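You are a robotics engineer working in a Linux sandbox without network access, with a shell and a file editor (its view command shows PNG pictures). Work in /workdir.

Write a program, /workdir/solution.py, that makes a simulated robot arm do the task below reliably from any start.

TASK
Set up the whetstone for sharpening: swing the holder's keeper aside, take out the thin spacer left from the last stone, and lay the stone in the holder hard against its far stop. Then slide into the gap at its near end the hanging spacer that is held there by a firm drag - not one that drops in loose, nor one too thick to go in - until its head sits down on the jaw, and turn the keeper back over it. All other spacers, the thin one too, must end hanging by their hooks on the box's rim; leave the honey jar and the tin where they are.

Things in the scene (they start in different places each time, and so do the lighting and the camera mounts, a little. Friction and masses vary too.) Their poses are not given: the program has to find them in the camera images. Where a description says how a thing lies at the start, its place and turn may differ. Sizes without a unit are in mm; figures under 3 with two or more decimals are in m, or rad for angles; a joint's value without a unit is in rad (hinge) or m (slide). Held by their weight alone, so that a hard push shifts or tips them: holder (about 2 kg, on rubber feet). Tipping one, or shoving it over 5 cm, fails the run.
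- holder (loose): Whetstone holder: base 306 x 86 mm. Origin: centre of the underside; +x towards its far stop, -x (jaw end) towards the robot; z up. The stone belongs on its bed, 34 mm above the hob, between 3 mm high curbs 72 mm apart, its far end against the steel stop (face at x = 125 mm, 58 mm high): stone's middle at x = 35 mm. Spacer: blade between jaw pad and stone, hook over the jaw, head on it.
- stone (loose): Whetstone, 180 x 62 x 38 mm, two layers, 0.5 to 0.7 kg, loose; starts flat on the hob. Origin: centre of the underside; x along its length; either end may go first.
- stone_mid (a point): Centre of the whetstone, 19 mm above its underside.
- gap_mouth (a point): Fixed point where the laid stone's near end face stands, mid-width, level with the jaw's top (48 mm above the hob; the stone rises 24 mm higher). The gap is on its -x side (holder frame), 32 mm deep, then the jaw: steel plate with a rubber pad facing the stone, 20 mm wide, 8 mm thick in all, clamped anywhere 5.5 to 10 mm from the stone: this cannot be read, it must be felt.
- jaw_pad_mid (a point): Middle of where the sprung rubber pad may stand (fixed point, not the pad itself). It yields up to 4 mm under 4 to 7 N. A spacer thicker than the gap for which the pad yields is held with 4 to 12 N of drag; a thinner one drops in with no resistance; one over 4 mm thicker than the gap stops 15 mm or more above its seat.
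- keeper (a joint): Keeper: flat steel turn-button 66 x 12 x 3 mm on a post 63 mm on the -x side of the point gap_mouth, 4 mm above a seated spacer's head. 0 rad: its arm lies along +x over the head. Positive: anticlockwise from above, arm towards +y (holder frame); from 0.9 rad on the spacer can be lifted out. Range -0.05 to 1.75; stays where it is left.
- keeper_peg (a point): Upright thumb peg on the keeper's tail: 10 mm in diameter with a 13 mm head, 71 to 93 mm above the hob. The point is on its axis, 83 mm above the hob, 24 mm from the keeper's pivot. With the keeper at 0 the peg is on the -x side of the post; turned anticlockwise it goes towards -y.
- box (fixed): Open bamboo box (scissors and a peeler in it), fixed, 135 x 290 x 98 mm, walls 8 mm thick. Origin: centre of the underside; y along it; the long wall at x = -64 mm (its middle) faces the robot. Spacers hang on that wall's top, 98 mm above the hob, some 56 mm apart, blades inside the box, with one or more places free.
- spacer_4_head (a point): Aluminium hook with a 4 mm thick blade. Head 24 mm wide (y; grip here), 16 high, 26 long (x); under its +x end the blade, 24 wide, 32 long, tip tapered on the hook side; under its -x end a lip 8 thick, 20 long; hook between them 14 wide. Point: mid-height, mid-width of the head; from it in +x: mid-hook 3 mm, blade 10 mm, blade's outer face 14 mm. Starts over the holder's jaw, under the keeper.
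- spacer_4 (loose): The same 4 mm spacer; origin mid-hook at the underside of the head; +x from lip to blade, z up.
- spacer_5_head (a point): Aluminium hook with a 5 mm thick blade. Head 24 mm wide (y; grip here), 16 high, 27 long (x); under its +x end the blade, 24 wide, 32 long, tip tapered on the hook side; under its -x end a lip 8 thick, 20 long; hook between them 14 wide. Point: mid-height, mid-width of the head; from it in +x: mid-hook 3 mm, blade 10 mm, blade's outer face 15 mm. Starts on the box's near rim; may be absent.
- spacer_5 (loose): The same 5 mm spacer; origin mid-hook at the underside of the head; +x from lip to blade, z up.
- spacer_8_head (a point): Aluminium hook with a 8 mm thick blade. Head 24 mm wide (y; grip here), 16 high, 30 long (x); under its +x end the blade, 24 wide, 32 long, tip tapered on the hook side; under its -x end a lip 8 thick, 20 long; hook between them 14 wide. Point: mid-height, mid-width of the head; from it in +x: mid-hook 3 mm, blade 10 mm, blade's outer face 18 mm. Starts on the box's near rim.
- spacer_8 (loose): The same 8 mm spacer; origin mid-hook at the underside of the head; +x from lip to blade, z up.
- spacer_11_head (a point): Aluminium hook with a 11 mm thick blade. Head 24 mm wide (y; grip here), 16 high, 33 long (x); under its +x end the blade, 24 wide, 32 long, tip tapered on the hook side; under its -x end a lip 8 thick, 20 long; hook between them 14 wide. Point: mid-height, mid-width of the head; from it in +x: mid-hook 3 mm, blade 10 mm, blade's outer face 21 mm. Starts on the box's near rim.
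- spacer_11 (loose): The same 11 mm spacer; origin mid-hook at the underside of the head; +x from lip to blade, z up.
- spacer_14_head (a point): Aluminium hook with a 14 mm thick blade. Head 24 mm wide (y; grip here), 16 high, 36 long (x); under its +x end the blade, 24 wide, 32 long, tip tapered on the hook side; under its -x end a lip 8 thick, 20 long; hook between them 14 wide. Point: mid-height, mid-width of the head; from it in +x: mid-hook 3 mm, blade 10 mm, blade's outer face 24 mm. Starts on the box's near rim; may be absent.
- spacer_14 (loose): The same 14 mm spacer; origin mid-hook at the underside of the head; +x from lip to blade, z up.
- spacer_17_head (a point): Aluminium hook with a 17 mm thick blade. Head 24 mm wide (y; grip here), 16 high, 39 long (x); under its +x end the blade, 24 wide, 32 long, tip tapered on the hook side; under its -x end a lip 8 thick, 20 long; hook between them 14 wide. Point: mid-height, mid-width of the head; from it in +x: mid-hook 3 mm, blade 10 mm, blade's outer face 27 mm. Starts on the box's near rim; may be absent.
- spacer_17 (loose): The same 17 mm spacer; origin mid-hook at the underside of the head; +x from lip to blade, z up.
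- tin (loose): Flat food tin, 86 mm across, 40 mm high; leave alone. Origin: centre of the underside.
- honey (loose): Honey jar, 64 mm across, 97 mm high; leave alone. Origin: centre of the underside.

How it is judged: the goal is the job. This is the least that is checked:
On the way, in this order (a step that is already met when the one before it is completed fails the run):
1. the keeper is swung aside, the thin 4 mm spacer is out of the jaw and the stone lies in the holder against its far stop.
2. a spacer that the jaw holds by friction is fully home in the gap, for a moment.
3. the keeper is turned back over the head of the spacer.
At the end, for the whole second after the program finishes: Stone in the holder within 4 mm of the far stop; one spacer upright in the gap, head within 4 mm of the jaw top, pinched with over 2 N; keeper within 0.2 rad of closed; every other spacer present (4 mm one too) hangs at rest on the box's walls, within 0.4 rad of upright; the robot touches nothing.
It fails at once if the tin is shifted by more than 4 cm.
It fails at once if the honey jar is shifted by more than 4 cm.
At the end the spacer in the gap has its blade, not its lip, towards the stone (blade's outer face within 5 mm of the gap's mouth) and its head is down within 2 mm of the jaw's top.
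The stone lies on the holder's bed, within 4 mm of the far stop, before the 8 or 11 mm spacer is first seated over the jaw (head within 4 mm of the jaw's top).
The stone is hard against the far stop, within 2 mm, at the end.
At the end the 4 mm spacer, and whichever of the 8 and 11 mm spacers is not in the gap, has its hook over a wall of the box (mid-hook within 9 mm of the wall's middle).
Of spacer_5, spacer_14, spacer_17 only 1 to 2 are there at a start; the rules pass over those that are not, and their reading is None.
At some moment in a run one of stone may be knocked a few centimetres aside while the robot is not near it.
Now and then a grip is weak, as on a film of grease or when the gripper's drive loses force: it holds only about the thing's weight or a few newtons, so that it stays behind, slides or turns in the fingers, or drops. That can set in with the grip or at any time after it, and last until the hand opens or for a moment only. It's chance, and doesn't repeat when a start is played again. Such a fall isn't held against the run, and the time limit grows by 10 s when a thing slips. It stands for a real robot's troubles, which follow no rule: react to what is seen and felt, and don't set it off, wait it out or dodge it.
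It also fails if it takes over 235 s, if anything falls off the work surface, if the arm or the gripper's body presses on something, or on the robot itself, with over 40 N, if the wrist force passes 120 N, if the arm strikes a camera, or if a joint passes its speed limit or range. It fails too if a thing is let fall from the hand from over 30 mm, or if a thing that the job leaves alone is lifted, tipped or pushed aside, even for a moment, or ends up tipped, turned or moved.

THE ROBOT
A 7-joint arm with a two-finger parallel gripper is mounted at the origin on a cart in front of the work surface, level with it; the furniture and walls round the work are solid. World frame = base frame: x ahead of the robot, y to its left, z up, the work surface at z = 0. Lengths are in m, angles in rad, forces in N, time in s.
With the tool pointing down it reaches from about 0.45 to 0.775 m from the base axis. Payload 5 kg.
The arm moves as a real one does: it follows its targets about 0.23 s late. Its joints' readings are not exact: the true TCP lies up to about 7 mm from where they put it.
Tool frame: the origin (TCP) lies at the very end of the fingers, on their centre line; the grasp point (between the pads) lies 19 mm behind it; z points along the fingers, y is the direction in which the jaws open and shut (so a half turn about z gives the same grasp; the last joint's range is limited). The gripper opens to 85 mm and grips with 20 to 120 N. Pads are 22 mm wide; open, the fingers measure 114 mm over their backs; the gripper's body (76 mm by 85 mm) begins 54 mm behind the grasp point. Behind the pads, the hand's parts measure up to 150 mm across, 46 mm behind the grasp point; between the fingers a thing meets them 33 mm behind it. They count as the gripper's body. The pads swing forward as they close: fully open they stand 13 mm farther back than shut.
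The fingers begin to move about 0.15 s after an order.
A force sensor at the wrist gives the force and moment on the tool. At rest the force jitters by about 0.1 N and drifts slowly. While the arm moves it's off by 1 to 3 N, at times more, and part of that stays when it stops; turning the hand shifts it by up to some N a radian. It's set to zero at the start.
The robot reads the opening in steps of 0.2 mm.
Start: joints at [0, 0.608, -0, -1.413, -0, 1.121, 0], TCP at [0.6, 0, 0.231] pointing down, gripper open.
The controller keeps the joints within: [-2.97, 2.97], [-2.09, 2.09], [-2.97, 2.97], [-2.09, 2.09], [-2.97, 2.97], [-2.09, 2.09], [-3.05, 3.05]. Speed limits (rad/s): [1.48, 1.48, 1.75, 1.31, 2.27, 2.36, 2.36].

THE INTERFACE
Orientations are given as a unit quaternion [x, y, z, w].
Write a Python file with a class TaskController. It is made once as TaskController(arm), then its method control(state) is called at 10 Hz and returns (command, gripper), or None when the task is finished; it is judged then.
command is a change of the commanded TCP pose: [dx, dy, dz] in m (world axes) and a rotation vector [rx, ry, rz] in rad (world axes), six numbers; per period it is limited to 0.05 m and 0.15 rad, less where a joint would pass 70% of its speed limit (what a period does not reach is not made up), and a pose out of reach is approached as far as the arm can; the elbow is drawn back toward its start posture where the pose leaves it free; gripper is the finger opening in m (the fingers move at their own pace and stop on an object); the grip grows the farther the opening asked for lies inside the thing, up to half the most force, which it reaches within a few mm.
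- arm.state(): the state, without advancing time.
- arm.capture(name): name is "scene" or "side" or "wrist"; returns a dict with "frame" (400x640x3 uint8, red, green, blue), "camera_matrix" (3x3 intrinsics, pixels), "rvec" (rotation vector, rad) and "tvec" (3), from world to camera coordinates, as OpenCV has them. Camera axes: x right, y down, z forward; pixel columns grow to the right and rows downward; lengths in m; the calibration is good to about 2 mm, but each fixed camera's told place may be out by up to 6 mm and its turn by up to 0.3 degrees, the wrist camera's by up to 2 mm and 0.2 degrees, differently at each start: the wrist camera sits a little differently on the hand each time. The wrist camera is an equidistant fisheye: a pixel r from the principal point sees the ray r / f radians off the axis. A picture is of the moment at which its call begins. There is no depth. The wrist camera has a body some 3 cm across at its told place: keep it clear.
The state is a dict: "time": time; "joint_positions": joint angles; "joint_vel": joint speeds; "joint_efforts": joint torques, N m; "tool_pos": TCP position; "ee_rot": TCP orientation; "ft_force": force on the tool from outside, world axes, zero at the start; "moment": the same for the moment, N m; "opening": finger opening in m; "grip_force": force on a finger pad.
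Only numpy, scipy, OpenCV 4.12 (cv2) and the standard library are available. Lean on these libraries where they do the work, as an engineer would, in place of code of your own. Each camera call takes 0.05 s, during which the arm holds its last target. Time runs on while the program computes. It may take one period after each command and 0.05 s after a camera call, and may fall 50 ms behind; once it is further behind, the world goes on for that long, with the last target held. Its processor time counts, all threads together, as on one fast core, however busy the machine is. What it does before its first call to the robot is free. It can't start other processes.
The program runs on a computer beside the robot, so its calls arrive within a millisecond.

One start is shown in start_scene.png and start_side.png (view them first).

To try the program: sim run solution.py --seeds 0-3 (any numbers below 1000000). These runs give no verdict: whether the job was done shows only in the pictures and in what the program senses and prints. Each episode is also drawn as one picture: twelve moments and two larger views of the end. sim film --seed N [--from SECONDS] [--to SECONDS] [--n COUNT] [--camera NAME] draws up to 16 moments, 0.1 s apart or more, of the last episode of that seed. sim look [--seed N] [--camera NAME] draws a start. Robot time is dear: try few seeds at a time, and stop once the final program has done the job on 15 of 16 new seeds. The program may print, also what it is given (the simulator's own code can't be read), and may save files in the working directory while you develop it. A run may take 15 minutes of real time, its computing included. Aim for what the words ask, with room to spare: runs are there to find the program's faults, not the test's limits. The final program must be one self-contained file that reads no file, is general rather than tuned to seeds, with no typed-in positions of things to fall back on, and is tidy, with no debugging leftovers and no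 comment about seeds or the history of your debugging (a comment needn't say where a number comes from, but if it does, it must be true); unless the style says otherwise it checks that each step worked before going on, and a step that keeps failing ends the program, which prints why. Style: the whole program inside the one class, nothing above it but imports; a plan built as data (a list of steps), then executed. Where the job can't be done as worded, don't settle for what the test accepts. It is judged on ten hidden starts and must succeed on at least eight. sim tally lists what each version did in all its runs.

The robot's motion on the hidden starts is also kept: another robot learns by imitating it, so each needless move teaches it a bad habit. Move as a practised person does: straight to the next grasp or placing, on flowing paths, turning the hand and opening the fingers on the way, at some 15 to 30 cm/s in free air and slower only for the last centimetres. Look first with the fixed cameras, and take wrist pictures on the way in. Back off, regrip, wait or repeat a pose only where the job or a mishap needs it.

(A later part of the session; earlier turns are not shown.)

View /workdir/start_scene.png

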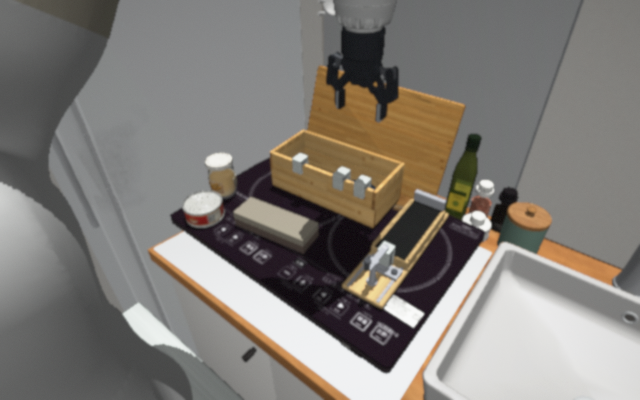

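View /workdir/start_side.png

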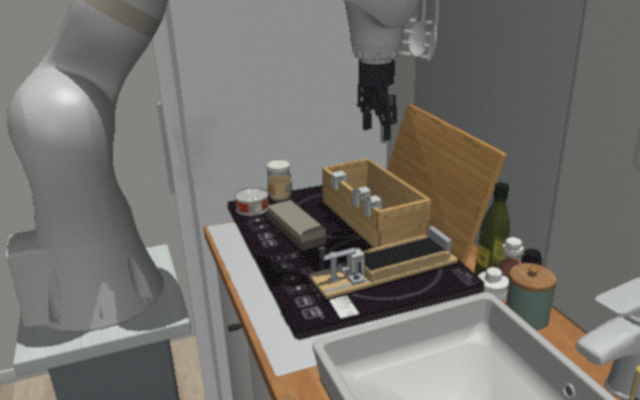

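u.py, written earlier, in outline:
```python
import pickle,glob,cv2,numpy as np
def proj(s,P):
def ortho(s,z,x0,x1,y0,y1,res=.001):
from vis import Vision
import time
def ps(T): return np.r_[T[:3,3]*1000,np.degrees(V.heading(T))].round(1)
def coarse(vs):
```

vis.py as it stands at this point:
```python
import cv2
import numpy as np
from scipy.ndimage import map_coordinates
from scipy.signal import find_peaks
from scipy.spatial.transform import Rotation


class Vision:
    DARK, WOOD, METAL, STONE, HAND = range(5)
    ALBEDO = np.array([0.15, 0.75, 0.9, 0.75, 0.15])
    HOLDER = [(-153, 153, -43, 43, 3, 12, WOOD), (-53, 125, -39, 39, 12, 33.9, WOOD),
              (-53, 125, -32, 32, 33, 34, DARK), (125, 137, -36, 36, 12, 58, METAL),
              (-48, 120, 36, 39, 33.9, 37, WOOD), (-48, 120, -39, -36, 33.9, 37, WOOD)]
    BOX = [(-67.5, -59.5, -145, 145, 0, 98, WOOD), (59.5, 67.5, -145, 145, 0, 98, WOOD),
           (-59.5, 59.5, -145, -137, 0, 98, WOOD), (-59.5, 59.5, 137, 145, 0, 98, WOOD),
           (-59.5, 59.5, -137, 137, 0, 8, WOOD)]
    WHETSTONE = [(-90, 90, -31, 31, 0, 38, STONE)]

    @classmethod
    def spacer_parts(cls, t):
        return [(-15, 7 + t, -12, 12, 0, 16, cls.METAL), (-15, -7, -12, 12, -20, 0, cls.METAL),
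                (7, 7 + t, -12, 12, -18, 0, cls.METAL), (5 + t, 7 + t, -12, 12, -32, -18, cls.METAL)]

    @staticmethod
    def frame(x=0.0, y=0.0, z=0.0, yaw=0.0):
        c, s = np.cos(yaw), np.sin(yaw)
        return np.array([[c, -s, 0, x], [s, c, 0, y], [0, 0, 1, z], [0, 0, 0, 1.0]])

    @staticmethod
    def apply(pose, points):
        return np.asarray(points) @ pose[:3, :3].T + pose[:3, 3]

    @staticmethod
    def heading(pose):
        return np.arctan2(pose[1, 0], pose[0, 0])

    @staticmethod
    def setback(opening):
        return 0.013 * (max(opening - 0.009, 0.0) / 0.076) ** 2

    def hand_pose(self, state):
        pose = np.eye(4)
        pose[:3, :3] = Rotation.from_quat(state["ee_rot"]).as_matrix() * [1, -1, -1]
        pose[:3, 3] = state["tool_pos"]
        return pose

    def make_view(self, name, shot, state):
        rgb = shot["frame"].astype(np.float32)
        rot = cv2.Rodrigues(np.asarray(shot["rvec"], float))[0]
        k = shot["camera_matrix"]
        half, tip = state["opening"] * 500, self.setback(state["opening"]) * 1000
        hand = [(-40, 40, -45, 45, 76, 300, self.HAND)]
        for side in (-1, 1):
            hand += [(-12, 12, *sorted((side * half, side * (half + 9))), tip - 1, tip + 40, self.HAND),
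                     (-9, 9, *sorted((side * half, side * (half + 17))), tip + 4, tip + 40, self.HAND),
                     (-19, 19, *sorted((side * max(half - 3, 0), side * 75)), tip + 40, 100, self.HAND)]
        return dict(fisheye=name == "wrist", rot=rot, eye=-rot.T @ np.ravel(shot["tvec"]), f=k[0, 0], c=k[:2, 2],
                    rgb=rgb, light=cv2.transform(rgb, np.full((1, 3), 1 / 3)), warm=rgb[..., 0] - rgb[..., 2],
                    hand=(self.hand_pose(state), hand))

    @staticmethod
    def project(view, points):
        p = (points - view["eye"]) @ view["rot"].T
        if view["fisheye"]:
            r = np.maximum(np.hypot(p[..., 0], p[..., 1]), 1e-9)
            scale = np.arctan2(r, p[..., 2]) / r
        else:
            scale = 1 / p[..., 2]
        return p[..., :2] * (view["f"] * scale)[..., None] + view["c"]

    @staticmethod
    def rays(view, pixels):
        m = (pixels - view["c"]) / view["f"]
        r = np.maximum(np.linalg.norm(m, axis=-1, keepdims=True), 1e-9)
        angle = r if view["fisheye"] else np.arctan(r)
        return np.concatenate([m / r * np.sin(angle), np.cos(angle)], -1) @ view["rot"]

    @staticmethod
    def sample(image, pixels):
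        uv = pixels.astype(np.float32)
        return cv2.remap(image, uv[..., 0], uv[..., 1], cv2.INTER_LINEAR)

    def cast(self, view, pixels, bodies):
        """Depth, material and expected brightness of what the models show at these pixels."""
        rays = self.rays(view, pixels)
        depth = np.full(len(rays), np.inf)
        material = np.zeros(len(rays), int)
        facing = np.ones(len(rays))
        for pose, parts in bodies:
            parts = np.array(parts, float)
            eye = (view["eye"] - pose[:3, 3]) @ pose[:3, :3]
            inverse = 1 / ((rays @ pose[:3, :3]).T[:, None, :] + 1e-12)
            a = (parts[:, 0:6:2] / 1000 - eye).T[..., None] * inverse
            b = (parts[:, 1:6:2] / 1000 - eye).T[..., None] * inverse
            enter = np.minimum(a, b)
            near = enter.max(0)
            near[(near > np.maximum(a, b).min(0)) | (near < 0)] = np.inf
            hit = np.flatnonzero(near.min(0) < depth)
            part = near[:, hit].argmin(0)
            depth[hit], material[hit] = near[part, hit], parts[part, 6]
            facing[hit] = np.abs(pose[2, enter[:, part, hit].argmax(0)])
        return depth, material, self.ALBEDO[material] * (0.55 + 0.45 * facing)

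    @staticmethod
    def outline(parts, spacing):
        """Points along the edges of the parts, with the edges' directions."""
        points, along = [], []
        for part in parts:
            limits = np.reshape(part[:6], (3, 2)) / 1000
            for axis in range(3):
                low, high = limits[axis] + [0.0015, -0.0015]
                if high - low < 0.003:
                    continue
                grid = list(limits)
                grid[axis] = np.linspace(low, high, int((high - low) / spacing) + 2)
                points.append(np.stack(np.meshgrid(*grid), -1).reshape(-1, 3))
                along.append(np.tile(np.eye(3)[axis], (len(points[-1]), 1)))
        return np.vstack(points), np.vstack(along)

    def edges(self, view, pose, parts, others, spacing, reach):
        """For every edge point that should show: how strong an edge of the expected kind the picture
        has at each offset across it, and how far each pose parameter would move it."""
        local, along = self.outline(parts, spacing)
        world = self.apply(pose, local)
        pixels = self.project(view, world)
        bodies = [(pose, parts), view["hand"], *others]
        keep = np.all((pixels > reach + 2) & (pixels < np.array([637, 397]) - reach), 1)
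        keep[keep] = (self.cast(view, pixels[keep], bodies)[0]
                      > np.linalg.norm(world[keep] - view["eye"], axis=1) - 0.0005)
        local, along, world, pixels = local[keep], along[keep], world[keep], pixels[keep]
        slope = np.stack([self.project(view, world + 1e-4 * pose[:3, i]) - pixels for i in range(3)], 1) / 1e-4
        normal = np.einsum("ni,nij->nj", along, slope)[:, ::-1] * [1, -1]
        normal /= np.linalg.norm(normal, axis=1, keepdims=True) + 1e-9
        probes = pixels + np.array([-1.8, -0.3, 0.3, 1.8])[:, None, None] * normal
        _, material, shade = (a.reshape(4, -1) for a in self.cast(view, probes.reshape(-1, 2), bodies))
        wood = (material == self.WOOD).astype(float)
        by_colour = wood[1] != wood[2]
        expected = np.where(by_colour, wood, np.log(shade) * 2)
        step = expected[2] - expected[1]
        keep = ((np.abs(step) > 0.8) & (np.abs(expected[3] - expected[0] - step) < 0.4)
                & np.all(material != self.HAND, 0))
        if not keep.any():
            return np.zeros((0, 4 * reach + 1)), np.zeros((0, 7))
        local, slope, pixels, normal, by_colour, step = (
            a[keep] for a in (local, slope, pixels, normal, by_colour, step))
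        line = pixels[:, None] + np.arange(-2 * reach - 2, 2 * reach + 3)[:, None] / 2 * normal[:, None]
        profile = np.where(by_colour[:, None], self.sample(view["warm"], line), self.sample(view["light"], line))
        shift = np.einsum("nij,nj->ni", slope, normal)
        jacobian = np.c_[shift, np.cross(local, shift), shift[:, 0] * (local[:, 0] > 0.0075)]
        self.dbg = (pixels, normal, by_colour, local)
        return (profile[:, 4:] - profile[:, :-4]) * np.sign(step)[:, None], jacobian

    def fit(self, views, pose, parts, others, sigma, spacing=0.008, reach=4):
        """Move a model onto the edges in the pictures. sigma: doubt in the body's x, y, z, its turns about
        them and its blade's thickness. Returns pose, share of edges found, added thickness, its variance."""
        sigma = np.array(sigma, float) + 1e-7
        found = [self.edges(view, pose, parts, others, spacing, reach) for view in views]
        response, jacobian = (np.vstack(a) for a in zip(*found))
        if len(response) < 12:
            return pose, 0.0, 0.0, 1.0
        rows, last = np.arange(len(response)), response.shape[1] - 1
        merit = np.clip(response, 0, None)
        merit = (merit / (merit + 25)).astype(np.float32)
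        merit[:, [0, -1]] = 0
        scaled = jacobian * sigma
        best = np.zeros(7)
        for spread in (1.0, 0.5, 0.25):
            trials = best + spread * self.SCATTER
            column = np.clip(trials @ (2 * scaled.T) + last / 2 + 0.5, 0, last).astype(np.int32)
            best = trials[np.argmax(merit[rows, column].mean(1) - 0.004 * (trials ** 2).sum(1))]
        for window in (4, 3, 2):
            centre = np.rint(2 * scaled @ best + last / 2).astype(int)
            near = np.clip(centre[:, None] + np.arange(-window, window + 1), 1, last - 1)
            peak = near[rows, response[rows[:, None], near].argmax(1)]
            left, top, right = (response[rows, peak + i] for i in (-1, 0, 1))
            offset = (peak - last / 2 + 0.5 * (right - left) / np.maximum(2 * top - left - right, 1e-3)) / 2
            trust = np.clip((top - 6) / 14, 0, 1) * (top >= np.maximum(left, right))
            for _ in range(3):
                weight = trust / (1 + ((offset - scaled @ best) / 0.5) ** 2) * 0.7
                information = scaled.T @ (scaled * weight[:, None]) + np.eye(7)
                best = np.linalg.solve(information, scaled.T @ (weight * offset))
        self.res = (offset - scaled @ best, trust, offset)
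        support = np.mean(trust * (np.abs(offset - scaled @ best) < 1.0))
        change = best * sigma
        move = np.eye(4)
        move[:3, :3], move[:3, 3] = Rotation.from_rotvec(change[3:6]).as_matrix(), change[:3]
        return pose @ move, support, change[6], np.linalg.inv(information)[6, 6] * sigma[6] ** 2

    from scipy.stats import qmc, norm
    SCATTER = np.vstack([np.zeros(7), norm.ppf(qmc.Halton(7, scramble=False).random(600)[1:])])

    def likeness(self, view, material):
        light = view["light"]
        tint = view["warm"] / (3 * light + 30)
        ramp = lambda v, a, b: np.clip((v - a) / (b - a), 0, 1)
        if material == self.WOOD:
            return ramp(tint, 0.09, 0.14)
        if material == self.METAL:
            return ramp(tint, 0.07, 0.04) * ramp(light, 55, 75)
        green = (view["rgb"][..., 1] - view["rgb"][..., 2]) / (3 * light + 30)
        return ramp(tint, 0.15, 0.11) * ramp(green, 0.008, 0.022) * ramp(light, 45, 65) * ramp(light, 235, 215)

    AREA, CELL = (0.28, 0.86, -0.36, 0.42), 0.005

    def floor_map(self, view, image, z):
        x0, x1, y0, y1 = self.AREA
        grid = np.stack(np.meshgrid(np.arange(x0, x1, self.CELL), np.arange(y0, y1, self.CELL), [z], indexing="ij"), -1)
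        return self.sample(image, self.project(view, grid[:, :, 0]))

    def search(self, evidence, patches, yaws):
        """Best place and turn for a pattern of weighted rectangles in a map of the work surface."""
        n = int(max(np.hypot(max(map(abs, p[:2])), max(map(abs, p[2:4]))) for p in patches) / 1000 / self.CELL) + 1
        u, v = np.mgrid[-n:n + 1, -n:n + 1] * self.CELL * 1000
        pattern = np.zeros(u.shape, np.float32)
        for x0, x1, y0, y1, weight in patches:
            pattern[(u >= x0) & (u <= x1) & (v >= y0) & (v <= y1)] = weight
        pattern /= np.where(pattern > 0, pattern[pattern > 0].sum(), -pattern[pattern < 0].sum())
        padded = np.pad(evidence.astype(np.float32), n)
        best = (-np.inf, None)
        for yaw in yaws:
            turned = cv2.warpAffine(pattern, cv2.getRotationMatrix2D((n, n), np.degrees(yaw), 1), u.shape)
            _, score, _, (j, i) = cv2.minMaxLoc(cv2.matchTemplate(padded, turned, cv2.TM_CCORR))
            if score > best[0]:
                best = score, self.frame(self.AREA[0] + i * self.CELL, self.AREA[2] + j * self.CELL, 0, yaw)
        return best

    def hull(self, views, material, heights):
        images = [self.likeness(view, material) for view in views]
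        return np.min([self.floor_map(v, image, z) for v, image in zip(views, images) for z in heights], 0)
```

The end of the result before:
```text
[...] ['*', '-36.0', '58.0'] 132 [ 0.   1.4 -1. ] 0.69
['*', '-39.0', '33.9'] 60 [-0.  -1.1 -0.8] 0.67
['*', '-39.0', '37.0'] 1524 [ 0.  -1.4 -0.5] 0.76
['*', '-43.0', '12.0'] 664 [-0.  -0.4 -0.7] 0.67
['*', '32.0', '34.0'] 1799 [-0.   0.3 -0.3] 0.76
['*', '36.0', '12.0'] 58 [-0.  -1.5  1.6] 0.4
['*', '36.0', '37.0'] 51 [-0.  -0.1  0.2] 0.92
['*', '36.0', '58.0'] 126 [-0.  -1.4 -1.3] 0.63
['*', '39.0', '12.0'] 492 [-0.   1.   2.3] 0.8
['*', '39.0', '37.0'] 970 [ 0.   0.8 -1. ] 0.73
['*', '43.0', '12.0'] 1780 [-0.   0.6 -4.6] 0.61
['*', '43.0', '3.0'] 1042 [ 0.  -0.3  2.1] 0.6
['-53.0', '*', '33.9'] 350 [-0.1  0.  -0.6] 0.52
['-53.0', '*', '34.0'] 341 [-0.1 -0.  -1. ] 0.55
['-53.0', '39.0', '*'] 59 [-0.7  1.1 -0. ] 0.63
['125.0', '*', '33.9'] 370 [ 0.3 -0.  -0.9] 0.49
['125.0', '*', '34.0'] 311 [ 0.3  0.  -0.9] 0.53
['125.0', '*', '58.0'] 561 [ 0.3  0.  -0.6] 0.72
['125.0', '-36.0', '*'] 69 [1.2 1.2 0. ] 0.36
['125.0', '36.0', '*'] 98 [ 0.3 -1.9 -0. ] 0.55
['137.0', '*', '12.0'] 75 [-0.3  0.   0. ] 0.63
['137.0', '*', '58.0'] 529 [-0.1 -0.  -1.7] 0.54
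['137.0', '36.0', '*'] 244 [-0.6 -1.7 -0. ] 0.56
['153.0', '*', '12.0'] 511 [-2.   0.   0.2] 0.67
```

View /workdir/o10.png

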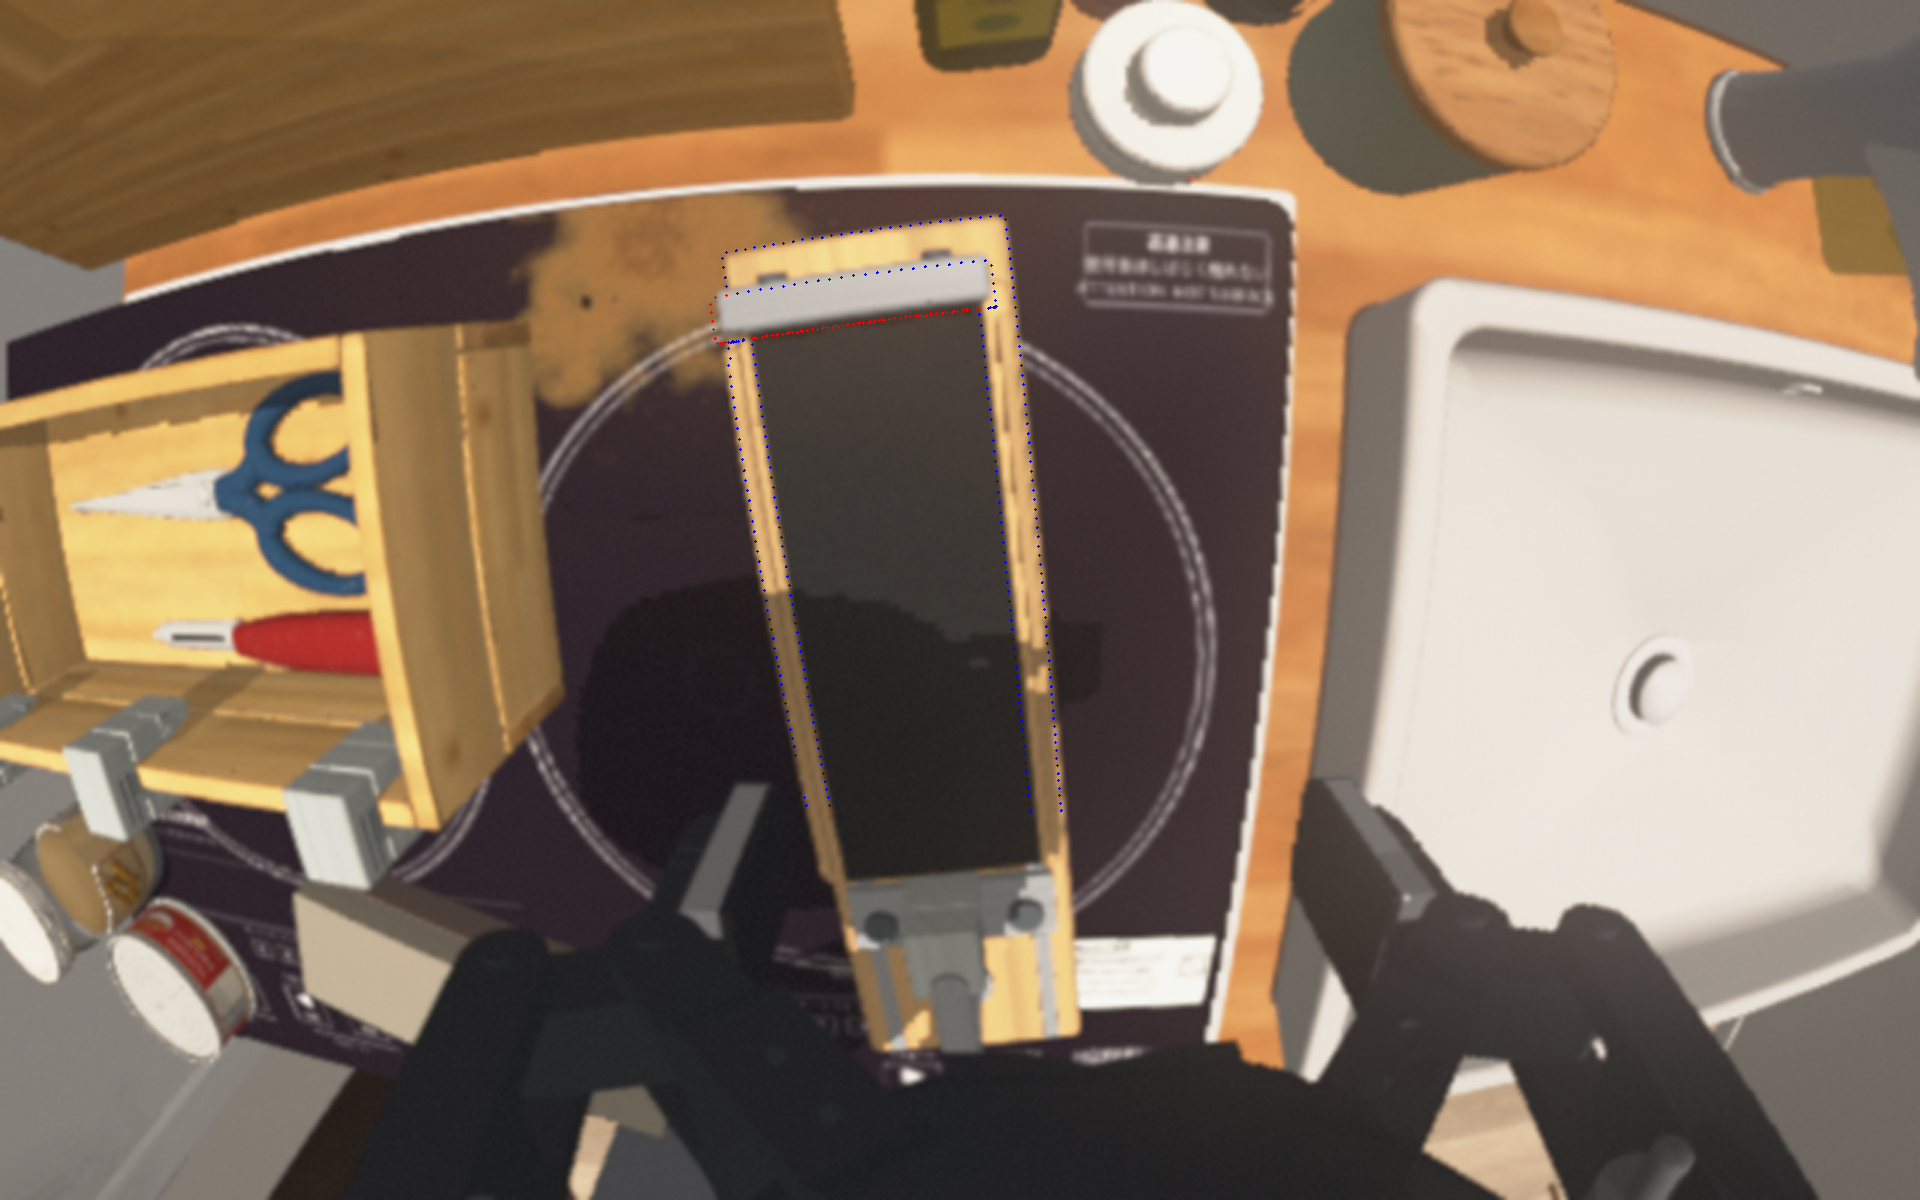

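```bash
cd /workdir; python3 - <<'E'
s=open('vis.py').read()
a=s.index('    HOLDER =');b=s.index('    BOX =')
s=s[:a]+'''    HOLDER = [(-153, 153, -43, 43, 2, 10, WOOD), (-53, 125, -40, 40, 10, 33.9, WOOD),
              (-53, 125, -32.5, 32.5, 33, 34, DARK), (125, 137, -35, 35, 10, 58, METAL),
              (-48, 120, 36, 40, 33.9, 37, WOOD), (-48, 120, -40, -36, 33.9, 37, WOOD)]
'''+s[b:]
s=s.replace("(-40, 40, -45, 45, 76, 300, self.HAND)","(-38, 38, -45, 45, 96, 300, self.HAND)")
s=s.replace("""(-19, 19, *sorted((side * max(half - 3, 0), side * 75)), tip + 40, 100, self.HAND)]""","""(-15, 15, *sorted((side * half, side * (half + 25))), tip + 40, 100, self.HAND),
                     (-19, 19, *sorted((side * half * 0.7, side * 75)), tip + 55, 100, self.HAND)]""")
open('vis.py','w').write(s)
E
OMP_NUM_THREADS=1 python3 t2.py | tail -28
cat > t3.py <<'E'
from u import *
from scipy.signal import find_peaks
ims=[]
for q,Sx in enumerate(P1):
    vs=[V.make_view(s['name'],s,s['state']) for s in Sx]
    B,H,S=coarse(vs[:3])
    Bs=[V.fit([v],V.fit([v],B,V.BOX,[],[.005,.005,0,0,0,.04,0],reach=10)[0],V.BOX,[],[.002,.002,.002*v['fisheye'],0,0,.01,0])[0] for v in vs[:3]]
    ys=np.arange(-.135,.135,.002)
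    pts=np.stack(np.meshgrid([-.011,-.004,.003,.008],[-.010,-.005,0,.005,.010],[.016]),-1).reshape(-1,3)+[-.0635,0,.098]
    P=pts[None]+ys[:,None,None]*[0,1,0]
    sc=[V.sample(V.likeness(v,V.METAL),V.project(v,V.apply(b,P))).mean(1) for v,b in zip(vs,Bs)]
    from scipy.ndimage import gaussian_filter1d
    m=gaussian_filter1d((sc[0]+sc[2])/2,2)
    pk=find_peaks(m,height=.5,distance=18)[0];print(ys[pk],m[pk], np.sort(m[find_peaks(m)[0]]))
    B=Bs[2]
    loc=[V.frame(-.0635,ys[k],.098) for k in pk]
    th=[10]*len(loc)
    for i,v in enumerate(vs[2:],2):
        B,sb,*_=V.fit([v],B,V.BOX,[],[.002,.002,.002,0,0,.01,0])
        line=f'{i:2d} {v["eye"].round(2)}';im=None
        for k in range(len(loc)):
            oth=[(B,V.BOX)]+[(B@loc[j],V.spacer_parts(th[j])) for j in range(len(loc)) if j!=k]
            T=B@loc[k];t=th[k]
            for sg,re in (([.002,.003,0,0,.0,.03,.003],8),([.001,.001,0,0,.03,.03,.003],4)):
                T,s,dt,var=V.fit([v],T,V.spacer_parts(t),oth,sg,.002,re);t=np.clip(t+dt*1000,3,19)
            L=np.linalg.inv(B)@T
            line+=f' | {L[0,3]*1e3+63.5:4.1f} {L[1,3]*1e3:6.1f} p{L[0,2]:5.2f} t{t:4.1f}±{var**.5*1e3:.1f} s{s:.2f}'
            if i==2: loc[k]=V.frame(*L[:3,3]);th[k]=t
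            if i in (12,14): im=draw(v,T,V.spacer_parts(t),oth,im,sp=.002)
        if im is not None: ims.append(im[250:900,150:1750])
        print(line)
cv2.imwrite('a.png',np.vstack(ims[:2]));cv2.imwrite('b.png',np.vstack(ims[4:]))
E
OMP_NUM_THREADS=1 python3 t3.py
```

View /workdir/b.png

```text
scores 0.3459998667240143 0.4964405298233032 0.8060473203659058
['*', '-32.5', '34.0'] 1934 [-0.  -0.1 -0.6] 0.8
['*', '-35.0', '58.0'] 133 [-0.   0.5 -0.4] 0.76
['*', '-36.0', '37.0'] 101 [-0.   2.9 -3.4] 0.92
['*', '-40.0', '33.9'] 66 [-0.  -0.1 -0.4] 0.7
['*', '-40.0', '37.0'] 1636 [-0.  -0.2 -0. ] 0.81
['*', '-43.0', '10.0'] 814 [-0.  -0.   1.6] 0.68
['*', '32.5', '34.0'] 1859 [ 0.  -0.   0.4] 0.78
['*', '35.0', '10.0'] 57 [-0.  -1.2  2.5] 0.29
['*', '35.0', '58.0'] 129 [ 0.  -0.5 -0.7] 0.67
['*', '36.0', '37.0'] 51 [ 0.  -0.3  0.3] 0.85
['*', '40.0', '10.0'] 437 [0.  0.3 5.1] 0.74
['*', '40.0', '37.0'] 1109 [ 0.   0.2 -0.2] 0.72
['*', '43.0', '10.0'] 1887 [-0.   0.7 -2.1] 0.59
['*', '43.0', '2.0'] 1229 [ 0.  -0.   3.8] 0.56
['-153.0', '*', '10.0'] 167 [-1.9 -0.   3.5] 0.66
['-53.0', '*', '33.9'] 455 [-0.1 -0.  -0.7] 0.55
['-53.0', '*', '34.0'] 397 [-0.1 -0.  -0.9] 0.58
['-53.0', '40.0', '*'] 85 [-0.2  0.6  0. ] 0.6
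['125.0', '*', '33.9'] 362 [ 0.3 -0.  -0.8] 0.46
['125.0', '*', '34.0'] 281 [ 0.3 -0.  -1.1] 0.52
['125.0', '*', '58.0'] 522 [ 0.3 -0.  -0.6] 0.72
['125.0', '-35.0', '*'] 100 [ 0.6  0.9 -0. ] 0.45
['125.0', '35.0', '*'] 116 [ 0.3 -1.   0. ] 0.55
['137.0', '*', '10.0'] 71 [-0.2 -0.   0.1] 0.63
['137.0', '*', '58.0'] 494 [-0.2 -0.  -1.6] 0.57
['137.0', '35.0', '*'] 257 [-0.7 -1.   0. ] 0.58
['153.0', '*', '10.0'] 503 [-2.  -0.   1.7] 0.66
scores 0.46516597270965576 0.514797568321228 0.7680709958076477
[-0.111 -0.061  0.111] [0.9312 0.9547 0.9929] [0.1443 0.9312 0.9547 0.9929]
 2 [0.68 0.01 0.37] | -1.2 -110.0 p 0.01 t 7.9±0.4 s1.00 |  0.0  -57.8 p 0.01 t15.8±0.6 s0.89 | -1.4  113.5 p 0.01 t10.9±0.4 s0.86
 3 [ 0.65 -0.03  0.36] | -1.0 -110.4 p 0.01 t 7.7±0.4 s0.94 | -0.9  -58.0 p 0.01 t16.5±0.3 s0.91 | -1.4  113.7 p 0.00 t10.9±0.4 s0.82
 4 [ 0.58 -0.15  0.31] | -1.4 -110.2 p 0.00 t 8.5±0.3 s0.89 | -1.5  -57.4 p 0.01 t17.3±0.3 s0.80 | -1.4  113.5 p 0.00 t10.9±1000.0 s0.00
 5 [ 0.57 -0.16  0.3 ] | -1.3 -110.3 p-0.00 t 8.3±0.3 s0.93 | -1.2  -57.4 p 0.01 t16.9±0.3 s0.89 | -1.4  113.5 p 0.00 t10.9±1000.0 s0.00
 6 [ 0.54 -0.16  0.27] | -1.2 -110.0 p 0.00 t 8.0±0.3 s1.00 | -1.2  -57.2 p 0.01 t16.8±0.4 s0.98 | -1.4  113.5 p-0.00 t10.9±1000.0 s0.00
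 7 [ 0.55 -0.16  0.27] | -0.9 -109.6 p-0.01 t 8.4±0.2 s1.00 | -1.0  -56.5 p 0.01 t17.0±0.3 s1.00 | -1.4  113.5 p-0.00 t10.9±1000.0 s0.00
 8 [ 0.6  -0.16  0.27] | -1.5 -109.8 p 0.01 t 7.9±0.3 s0.93 | -1.7  -56.6 p 0.01 t17.2±0.4 s0.77 | -1.4  113.5 p-0.00 t10.9±1000.0 s0.00
 9 [ 0.62 -0.16  0.27] | -1.5 -109.9 p 0.01 t 7.9±0.3 s0.95 | -1.8  -56.7 p 0.02 t17.3±0.3 s0.87 | -1.4  113.5 p-0.00 t10.9±1000.0 s0.00
10 [ 0.68 -0.16  0.29] | -1.5 -110.2 p 0.01 t 7.8±0.3 s0.99 | -1.8  -57.1 p 0.01 t17.1±0.4 s0.81 | -1.2  113.6 p-0.00 t10.5±1.1 s0.44
11 [ 0.65 -0.09  0.29] | -1.3 -110.5 p 0.01 t 7.8±0.3 s0.84 | -1.2  -57.7 p 0.01 t16.7±0.3 s0.83 | -1.7  114.9 p 0.00 t11.2±0.7 s0.69
12 [0.58 0.09 0.29] | -1.1 -110.1 p 0.00 t 7.6±0.2 s0.86 | -1.1  -57.8 p-0.01 t17.0±0.3 s0.94 | -1.1  113.7 p 0.00 t11.0±0.3 s0.91
13 [0.6  0.08 0.3 ] | -0.9 -110.1 p-0.01 t 7.2±0.3 s0.81 | -1.2  -57.9 p 0.01 t16.8±0.3 s0.99 | -1.2  113.6 p 0.01 t10.8±0.3 s0.89
14 [0.66 0.03 0.3 ] | -1.1 -110.4 p 0.01 t 7.9±0.4 s0.96 | -0.3  -58.1 p 0.01 t16.0±0.7 s0.91 | -1.5  113.7 p 0.01 t10.8±0.4 s0.82
15 [0.66 0.06 0.3 ] | -1.0 -110.2 p 0.01 t 7.5±0.5 s0.86 | -0.9  -57.9 p 0.01 t16.5±0.6 s0.87 | -1.5  113.6 p 0.01 t10.9±0.4 s0.82
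16 [0.66 0.15 0.3 ] | -1.1 -110.4 p-0.00 t 7.3±0.4 s0.74 | -0.5  -57.8 p 0.00 t15.8±0.9 s0.69 | -1.5  113.5 p 0.01 t10.6±0.5 s0.81
scores 0.4629495441913605 0.4869038462638855 0.7983596324920654
[-0.117 -0.005  0.113] [0.8371 0.9174 0.9376] [0.0787 0.8371 0.9174 0.9376]
 2 [0.68 0.01 0.37] | -1.4 -113.4 p 0.01 t 7.7±0.5 s0.97 | -1.3    0.0 p 0.00 t10.4±0.4 s0.88 | -1.3  112.2 p 0.00 t 4.6±0.4 s0.93
 3 [ 0.65 -0.03  0.36] | -1.0 -113.7 p 0.01 t 7.5±0.4 s0.94 | -1.1   -0.3 p 0.00 t10.4±0.3 s0.90 | -1.2  112.1 p 0.01 t 4.5±0.4 s0.85
 4 [ 0.58 -0.15  0.31] | -1.2 -113.4 p 0.00 t 8.0±0.4 s0.95 | -1.5    1.0 p 0.01 t10.9±0.4 s0.87 | -1.3  112.2 p-0.00 t 4.6±1000.0 s0.00
 5 [ 0.57 -0.16  0.3 ] | -1.3 -113.4 p 0.01 t 8.4±0.3 s0.95 | -1.4    0.6 p 0.02 t11.0±0.2 s0.91 | -1.3  112.2 p 0.00 t 4.6±1000.0 s0.00
 6 [ 0.54 -0.16  0.27] | -1.2 -113.4 p 0.00 t 8.0±0.2 s0.93 | -1.1    2.3 p 0.00 t 6.5±0.9 s0.62 | -1.3  112.2 p 0.00 t 4.6±1000.0 s0.00
 7 [ 0.55 -0.16  0.27] | -1.3 -113.1 p 0.00 t 8.3±0.2 s0.93 | -1.0    2.1 p 0.00 t10.6±0.4 s0.76 | -1.3  112.2 p-0.00 t 4.6±1000.0 s0.00
 8 [ 0.6  -0.16  0.27] | -1.4 -113.3 p 0.00 t 7.7±0.3 s0.95 | -1.8    2.6 p 0.00 t10.6±0.7 s0.81 | -1.3  112.2 p 0.00 t 4.6±1000.0 s0.00
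 9 [ 0.62 -0.16  0.27] | -1.4 -113.3 p 0.01 t 7.7±0.3 s0.97 | -1.8    2.4 p-0.00 t11.1±0.6 s0.84 | -1.3  112.2 p 0.00 t 4.6±1000.0 s0.00
10 [ 0.68 -0.16  0.29] | -1.1 -113.7 p 0.01 t 7.3±0.3 s0.96 | -1.6    0.5 p 0.00 t10.5±0.4 s0.85 | -1.5  112.1 p 0.00 t 4.3±1.1 s0.68
11 [ 0.65 -0.09  0.29] | -1.1 -113.9 p 0.01 t 7.5±0.3 s0.79 | -1.3   -0.1 p 0.00 t10.5±0.3 s0.85 | -1.4  112.6 p 0.00 t 4.5±0.7 s0.71
12 [0.58 0.09 0.29] | -1.3 -113.7 p 0.00 t 7.8±0.2 s0.84 | -1.0   -0.0 p-0.01 t10.6±0.3 s0.65 | -1.0  112.3 p 0.01 t 4.6±0.3 s0.88
13 [0.6  0.08 0.3 ] | -1.1 -113.6 p 0.00 t 7.5±0.2 s0.91 | -1.1    0.1 p 0.01 t10.3±0.2 s0.94 | -0.9  112.4 p 0.01 t 4.5±0.3 s0.91
14 [0.66 0.03 0.3 ] | -1.2 -113.3 p 0.01 t 7.7±0.4 s0.97 | -1.0   -0.1 p 0.01 t10.3±0.3 s0.87 | -1.2  112.4 p 0.01 t 4.5±0.3 s0.86
15 [0.66 0.06 0.3 ] | -1.2 -113.5 p 0.01 t 7.4±0.4 s0.93 | -1.2   -0.0 p 0.01 t10.5±0.3 s0.89 | -1.2  112.3 p 0.01 t 4.5±0.3 s0.90
16 [0.66 0.15 0.3 ] | -1.2 -113.6 p 0.01 t 7.5±0.3 s0.86 | -1.3   -0.0 p 0.01 t10.5±0.4 s0.95 | -1.0  112.2 p 0.01 t 4.1±0.3 s0.87
scores 0.3459998667240143 0.4964405298233032 0.8060473203659058
[-0.113 -0.059  0.053  0.107] [0.9468 0.8998 0.9506 0.9744] [0.0409 0.8998 0.9468 0.9506 0.9744]
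 2 [0.68 0.01 0.37] | -1.2 -112.4 p-0.02 t13.5±0.4 s0.87 | -1.3  -56.6 p 0.01 t16.9±0.4 s1.00 | -1.3   56.0 p 0.01 t 7.7±0.4 s0.92 | -1.2  109.9 p 0.01 t10.7±0.3 s0.90
 3 [ 0.65 -0.03  0.36] | -1.4 -112.3 p 0.01 t13.9±0.4 s0.92 | -1.4  -56.6 p 0.01 t16.9±0.4 s0.97 | -1.3   56.2 p 0.01 t 7.7±0.3 s0.92 | -1.3  110.0 p 0.00 t10.8±0.3 s0.91
 4 [ 0.58 -0.15  0.31] | -1.3 -112.2 p 0.00 t14.1±0.3 s0.84 | -1.4  -56.1 p 0.01 t17.0±0.4 s0.81 | -1.6   57.4 p 0.00 t 8.1±0.3 s0.83 | -1.5  111.2 p 0.01 t11.3±0.5 s0.90
 5 [ 0.57 -0.16  0.3 ] | -1.3 -112.1 p 0.01 t14.3±0.2 s0.84 | -1.5  -55.7 p 0.01 t17.3±0.2 s0.84 | -1.6   58.3 p 0.00 t 8.4±0.2 s0.90 | -1.7  113.4 p 0.00 t11.5±0.6 s0.86
 6 [ 0.54 -0.16  0.27] | -1.6 -111.9 p 0.00 t13.8±0.2 s0.81 | -1.5  -55.4 p 0.01 t17.0±0.2 s0.92 | -1.4   59.5 p 0.01 t 8.6±0.4 s0.77 | -1.2  109.9 p-0.00 t10.7±1000.0 s0.00
 7 [ 0.55 -0.16  0.27] | -1.2 -112.0 p 0.00 t14.2±0.2 s0.90 | -1.3  -55.4 p 0.00 t17.1±0.2 s0.90 | -1.5   59.5 p-0.00 t 8.6±0.3 s0.81 | -1.2  109.9 p-0.00 t10.7±1000.0 s0.00
 8 [ 0.6  -0.16  0.27] | -1.5 -112.1 p 0.00 t14.0±0.2 s0.87 | -1.5  -55.7 p 0.01 t17.0±0.2 s0.89 | -1.8   58.9 p-0.00 t 8.3±0.6 s0.76 | -1.2  109.9 p-0.00 t10.7±1.3 s0.53
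 9 [ 0.62 -0.16  0.27] | -1.6 -112.2 p 0.01 t13.7±0.2 s0.86 | -1.7  -56.2 p 0.01 t16.8±0.3 s0.81 | -1.7   57.2 p 0.00 t 7.8±0.4 s0.85 | -1.4  109.9 p-0.00 t10.5±1.2 s0.55
10 [ 0.68 -0.16  0.29] | -1.4 -112.6 p 0.01 t13.6±0.4 s0.87 | -1.5  -56.5 p 0.01 t16.5±0.3 s0.80 | -1.9   56.6 p 0.01 t 7.8±0.4 s0.88 | -2.0  110.6 p 0.00 t10.9±0.4 s0.82
11 [ 0.65 -0.09  0.29] | -1.2 -112.1 p 0.01 t13.7±0.4 s0.88 | -1.0  -56.4 p 0.01 t16.4±0.3 s0.83 | -1.3   56.5 p 0.01 t 7.6±0.3 s0.92 | -1.2  110.2 p 0.00 t10.6±0.3 s0.89
12 [0.58 0.09 0.29] | -0.9 -112.3 p 0.01 t13.8±0.2 s0.77 | -0.9  -56.7 p 0.01 t16.6±0.2 s0.84 | -1.0   55.7 p-0.01 t 7.7±0.5 s0.52 | -1.2  109.8 p 0.01 t10.7±0.2 s0.92
13 [0.6  0.08 0.3 ] | -0.7 -112.9 p-0.01 t13.7±0.3 s0.83 | -1.1  -57.3 p 0.01 t17.3±0.3 s0.82 | -1.3   55.8 p 0.00 t 7.7±0.2 s0.91 | -1.3  109.9 p 0.00 t10.9±0.2 s0.91
14 [0.66 0.03 0.3 ] | -1.0 -112.7 p 0.00 t13.5±0.4 s0.86 | -1.3  -56.9 p 0.01 t16.9±0.3 s0.86 | -1.2   55.9 p 0.01 t 7.6±0.3 s0.93 | -1.3  109.9 p 0.01 t10.6±0.3 s0.91
15 [0.66 0.06 0.3 ] | -1.2 -112.9 p 0.01 t13.6±0.3 s0.79 | -0.6  -57.2 p 0.00 t16.0±0.4 s0.83 | -1.4   55.8 p 0.01 t 7.7±0.3 s0.92 | -1.3  109.8 p 0.01 t10.6±0.3 s0.91
16 [0.66 0.15 0.3 ] | -1.1 -112.9 p 0.01 t13.6±0.3 s0.78 | -1.1  -57.3 p 0.01 t16.5±0.3 s0.86 | -1.4   55.6 p 0.01 t 7.8±0.3 s0.97 | -1.3  109.5 p 0.01 t10.8±0.4 s1.00
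```

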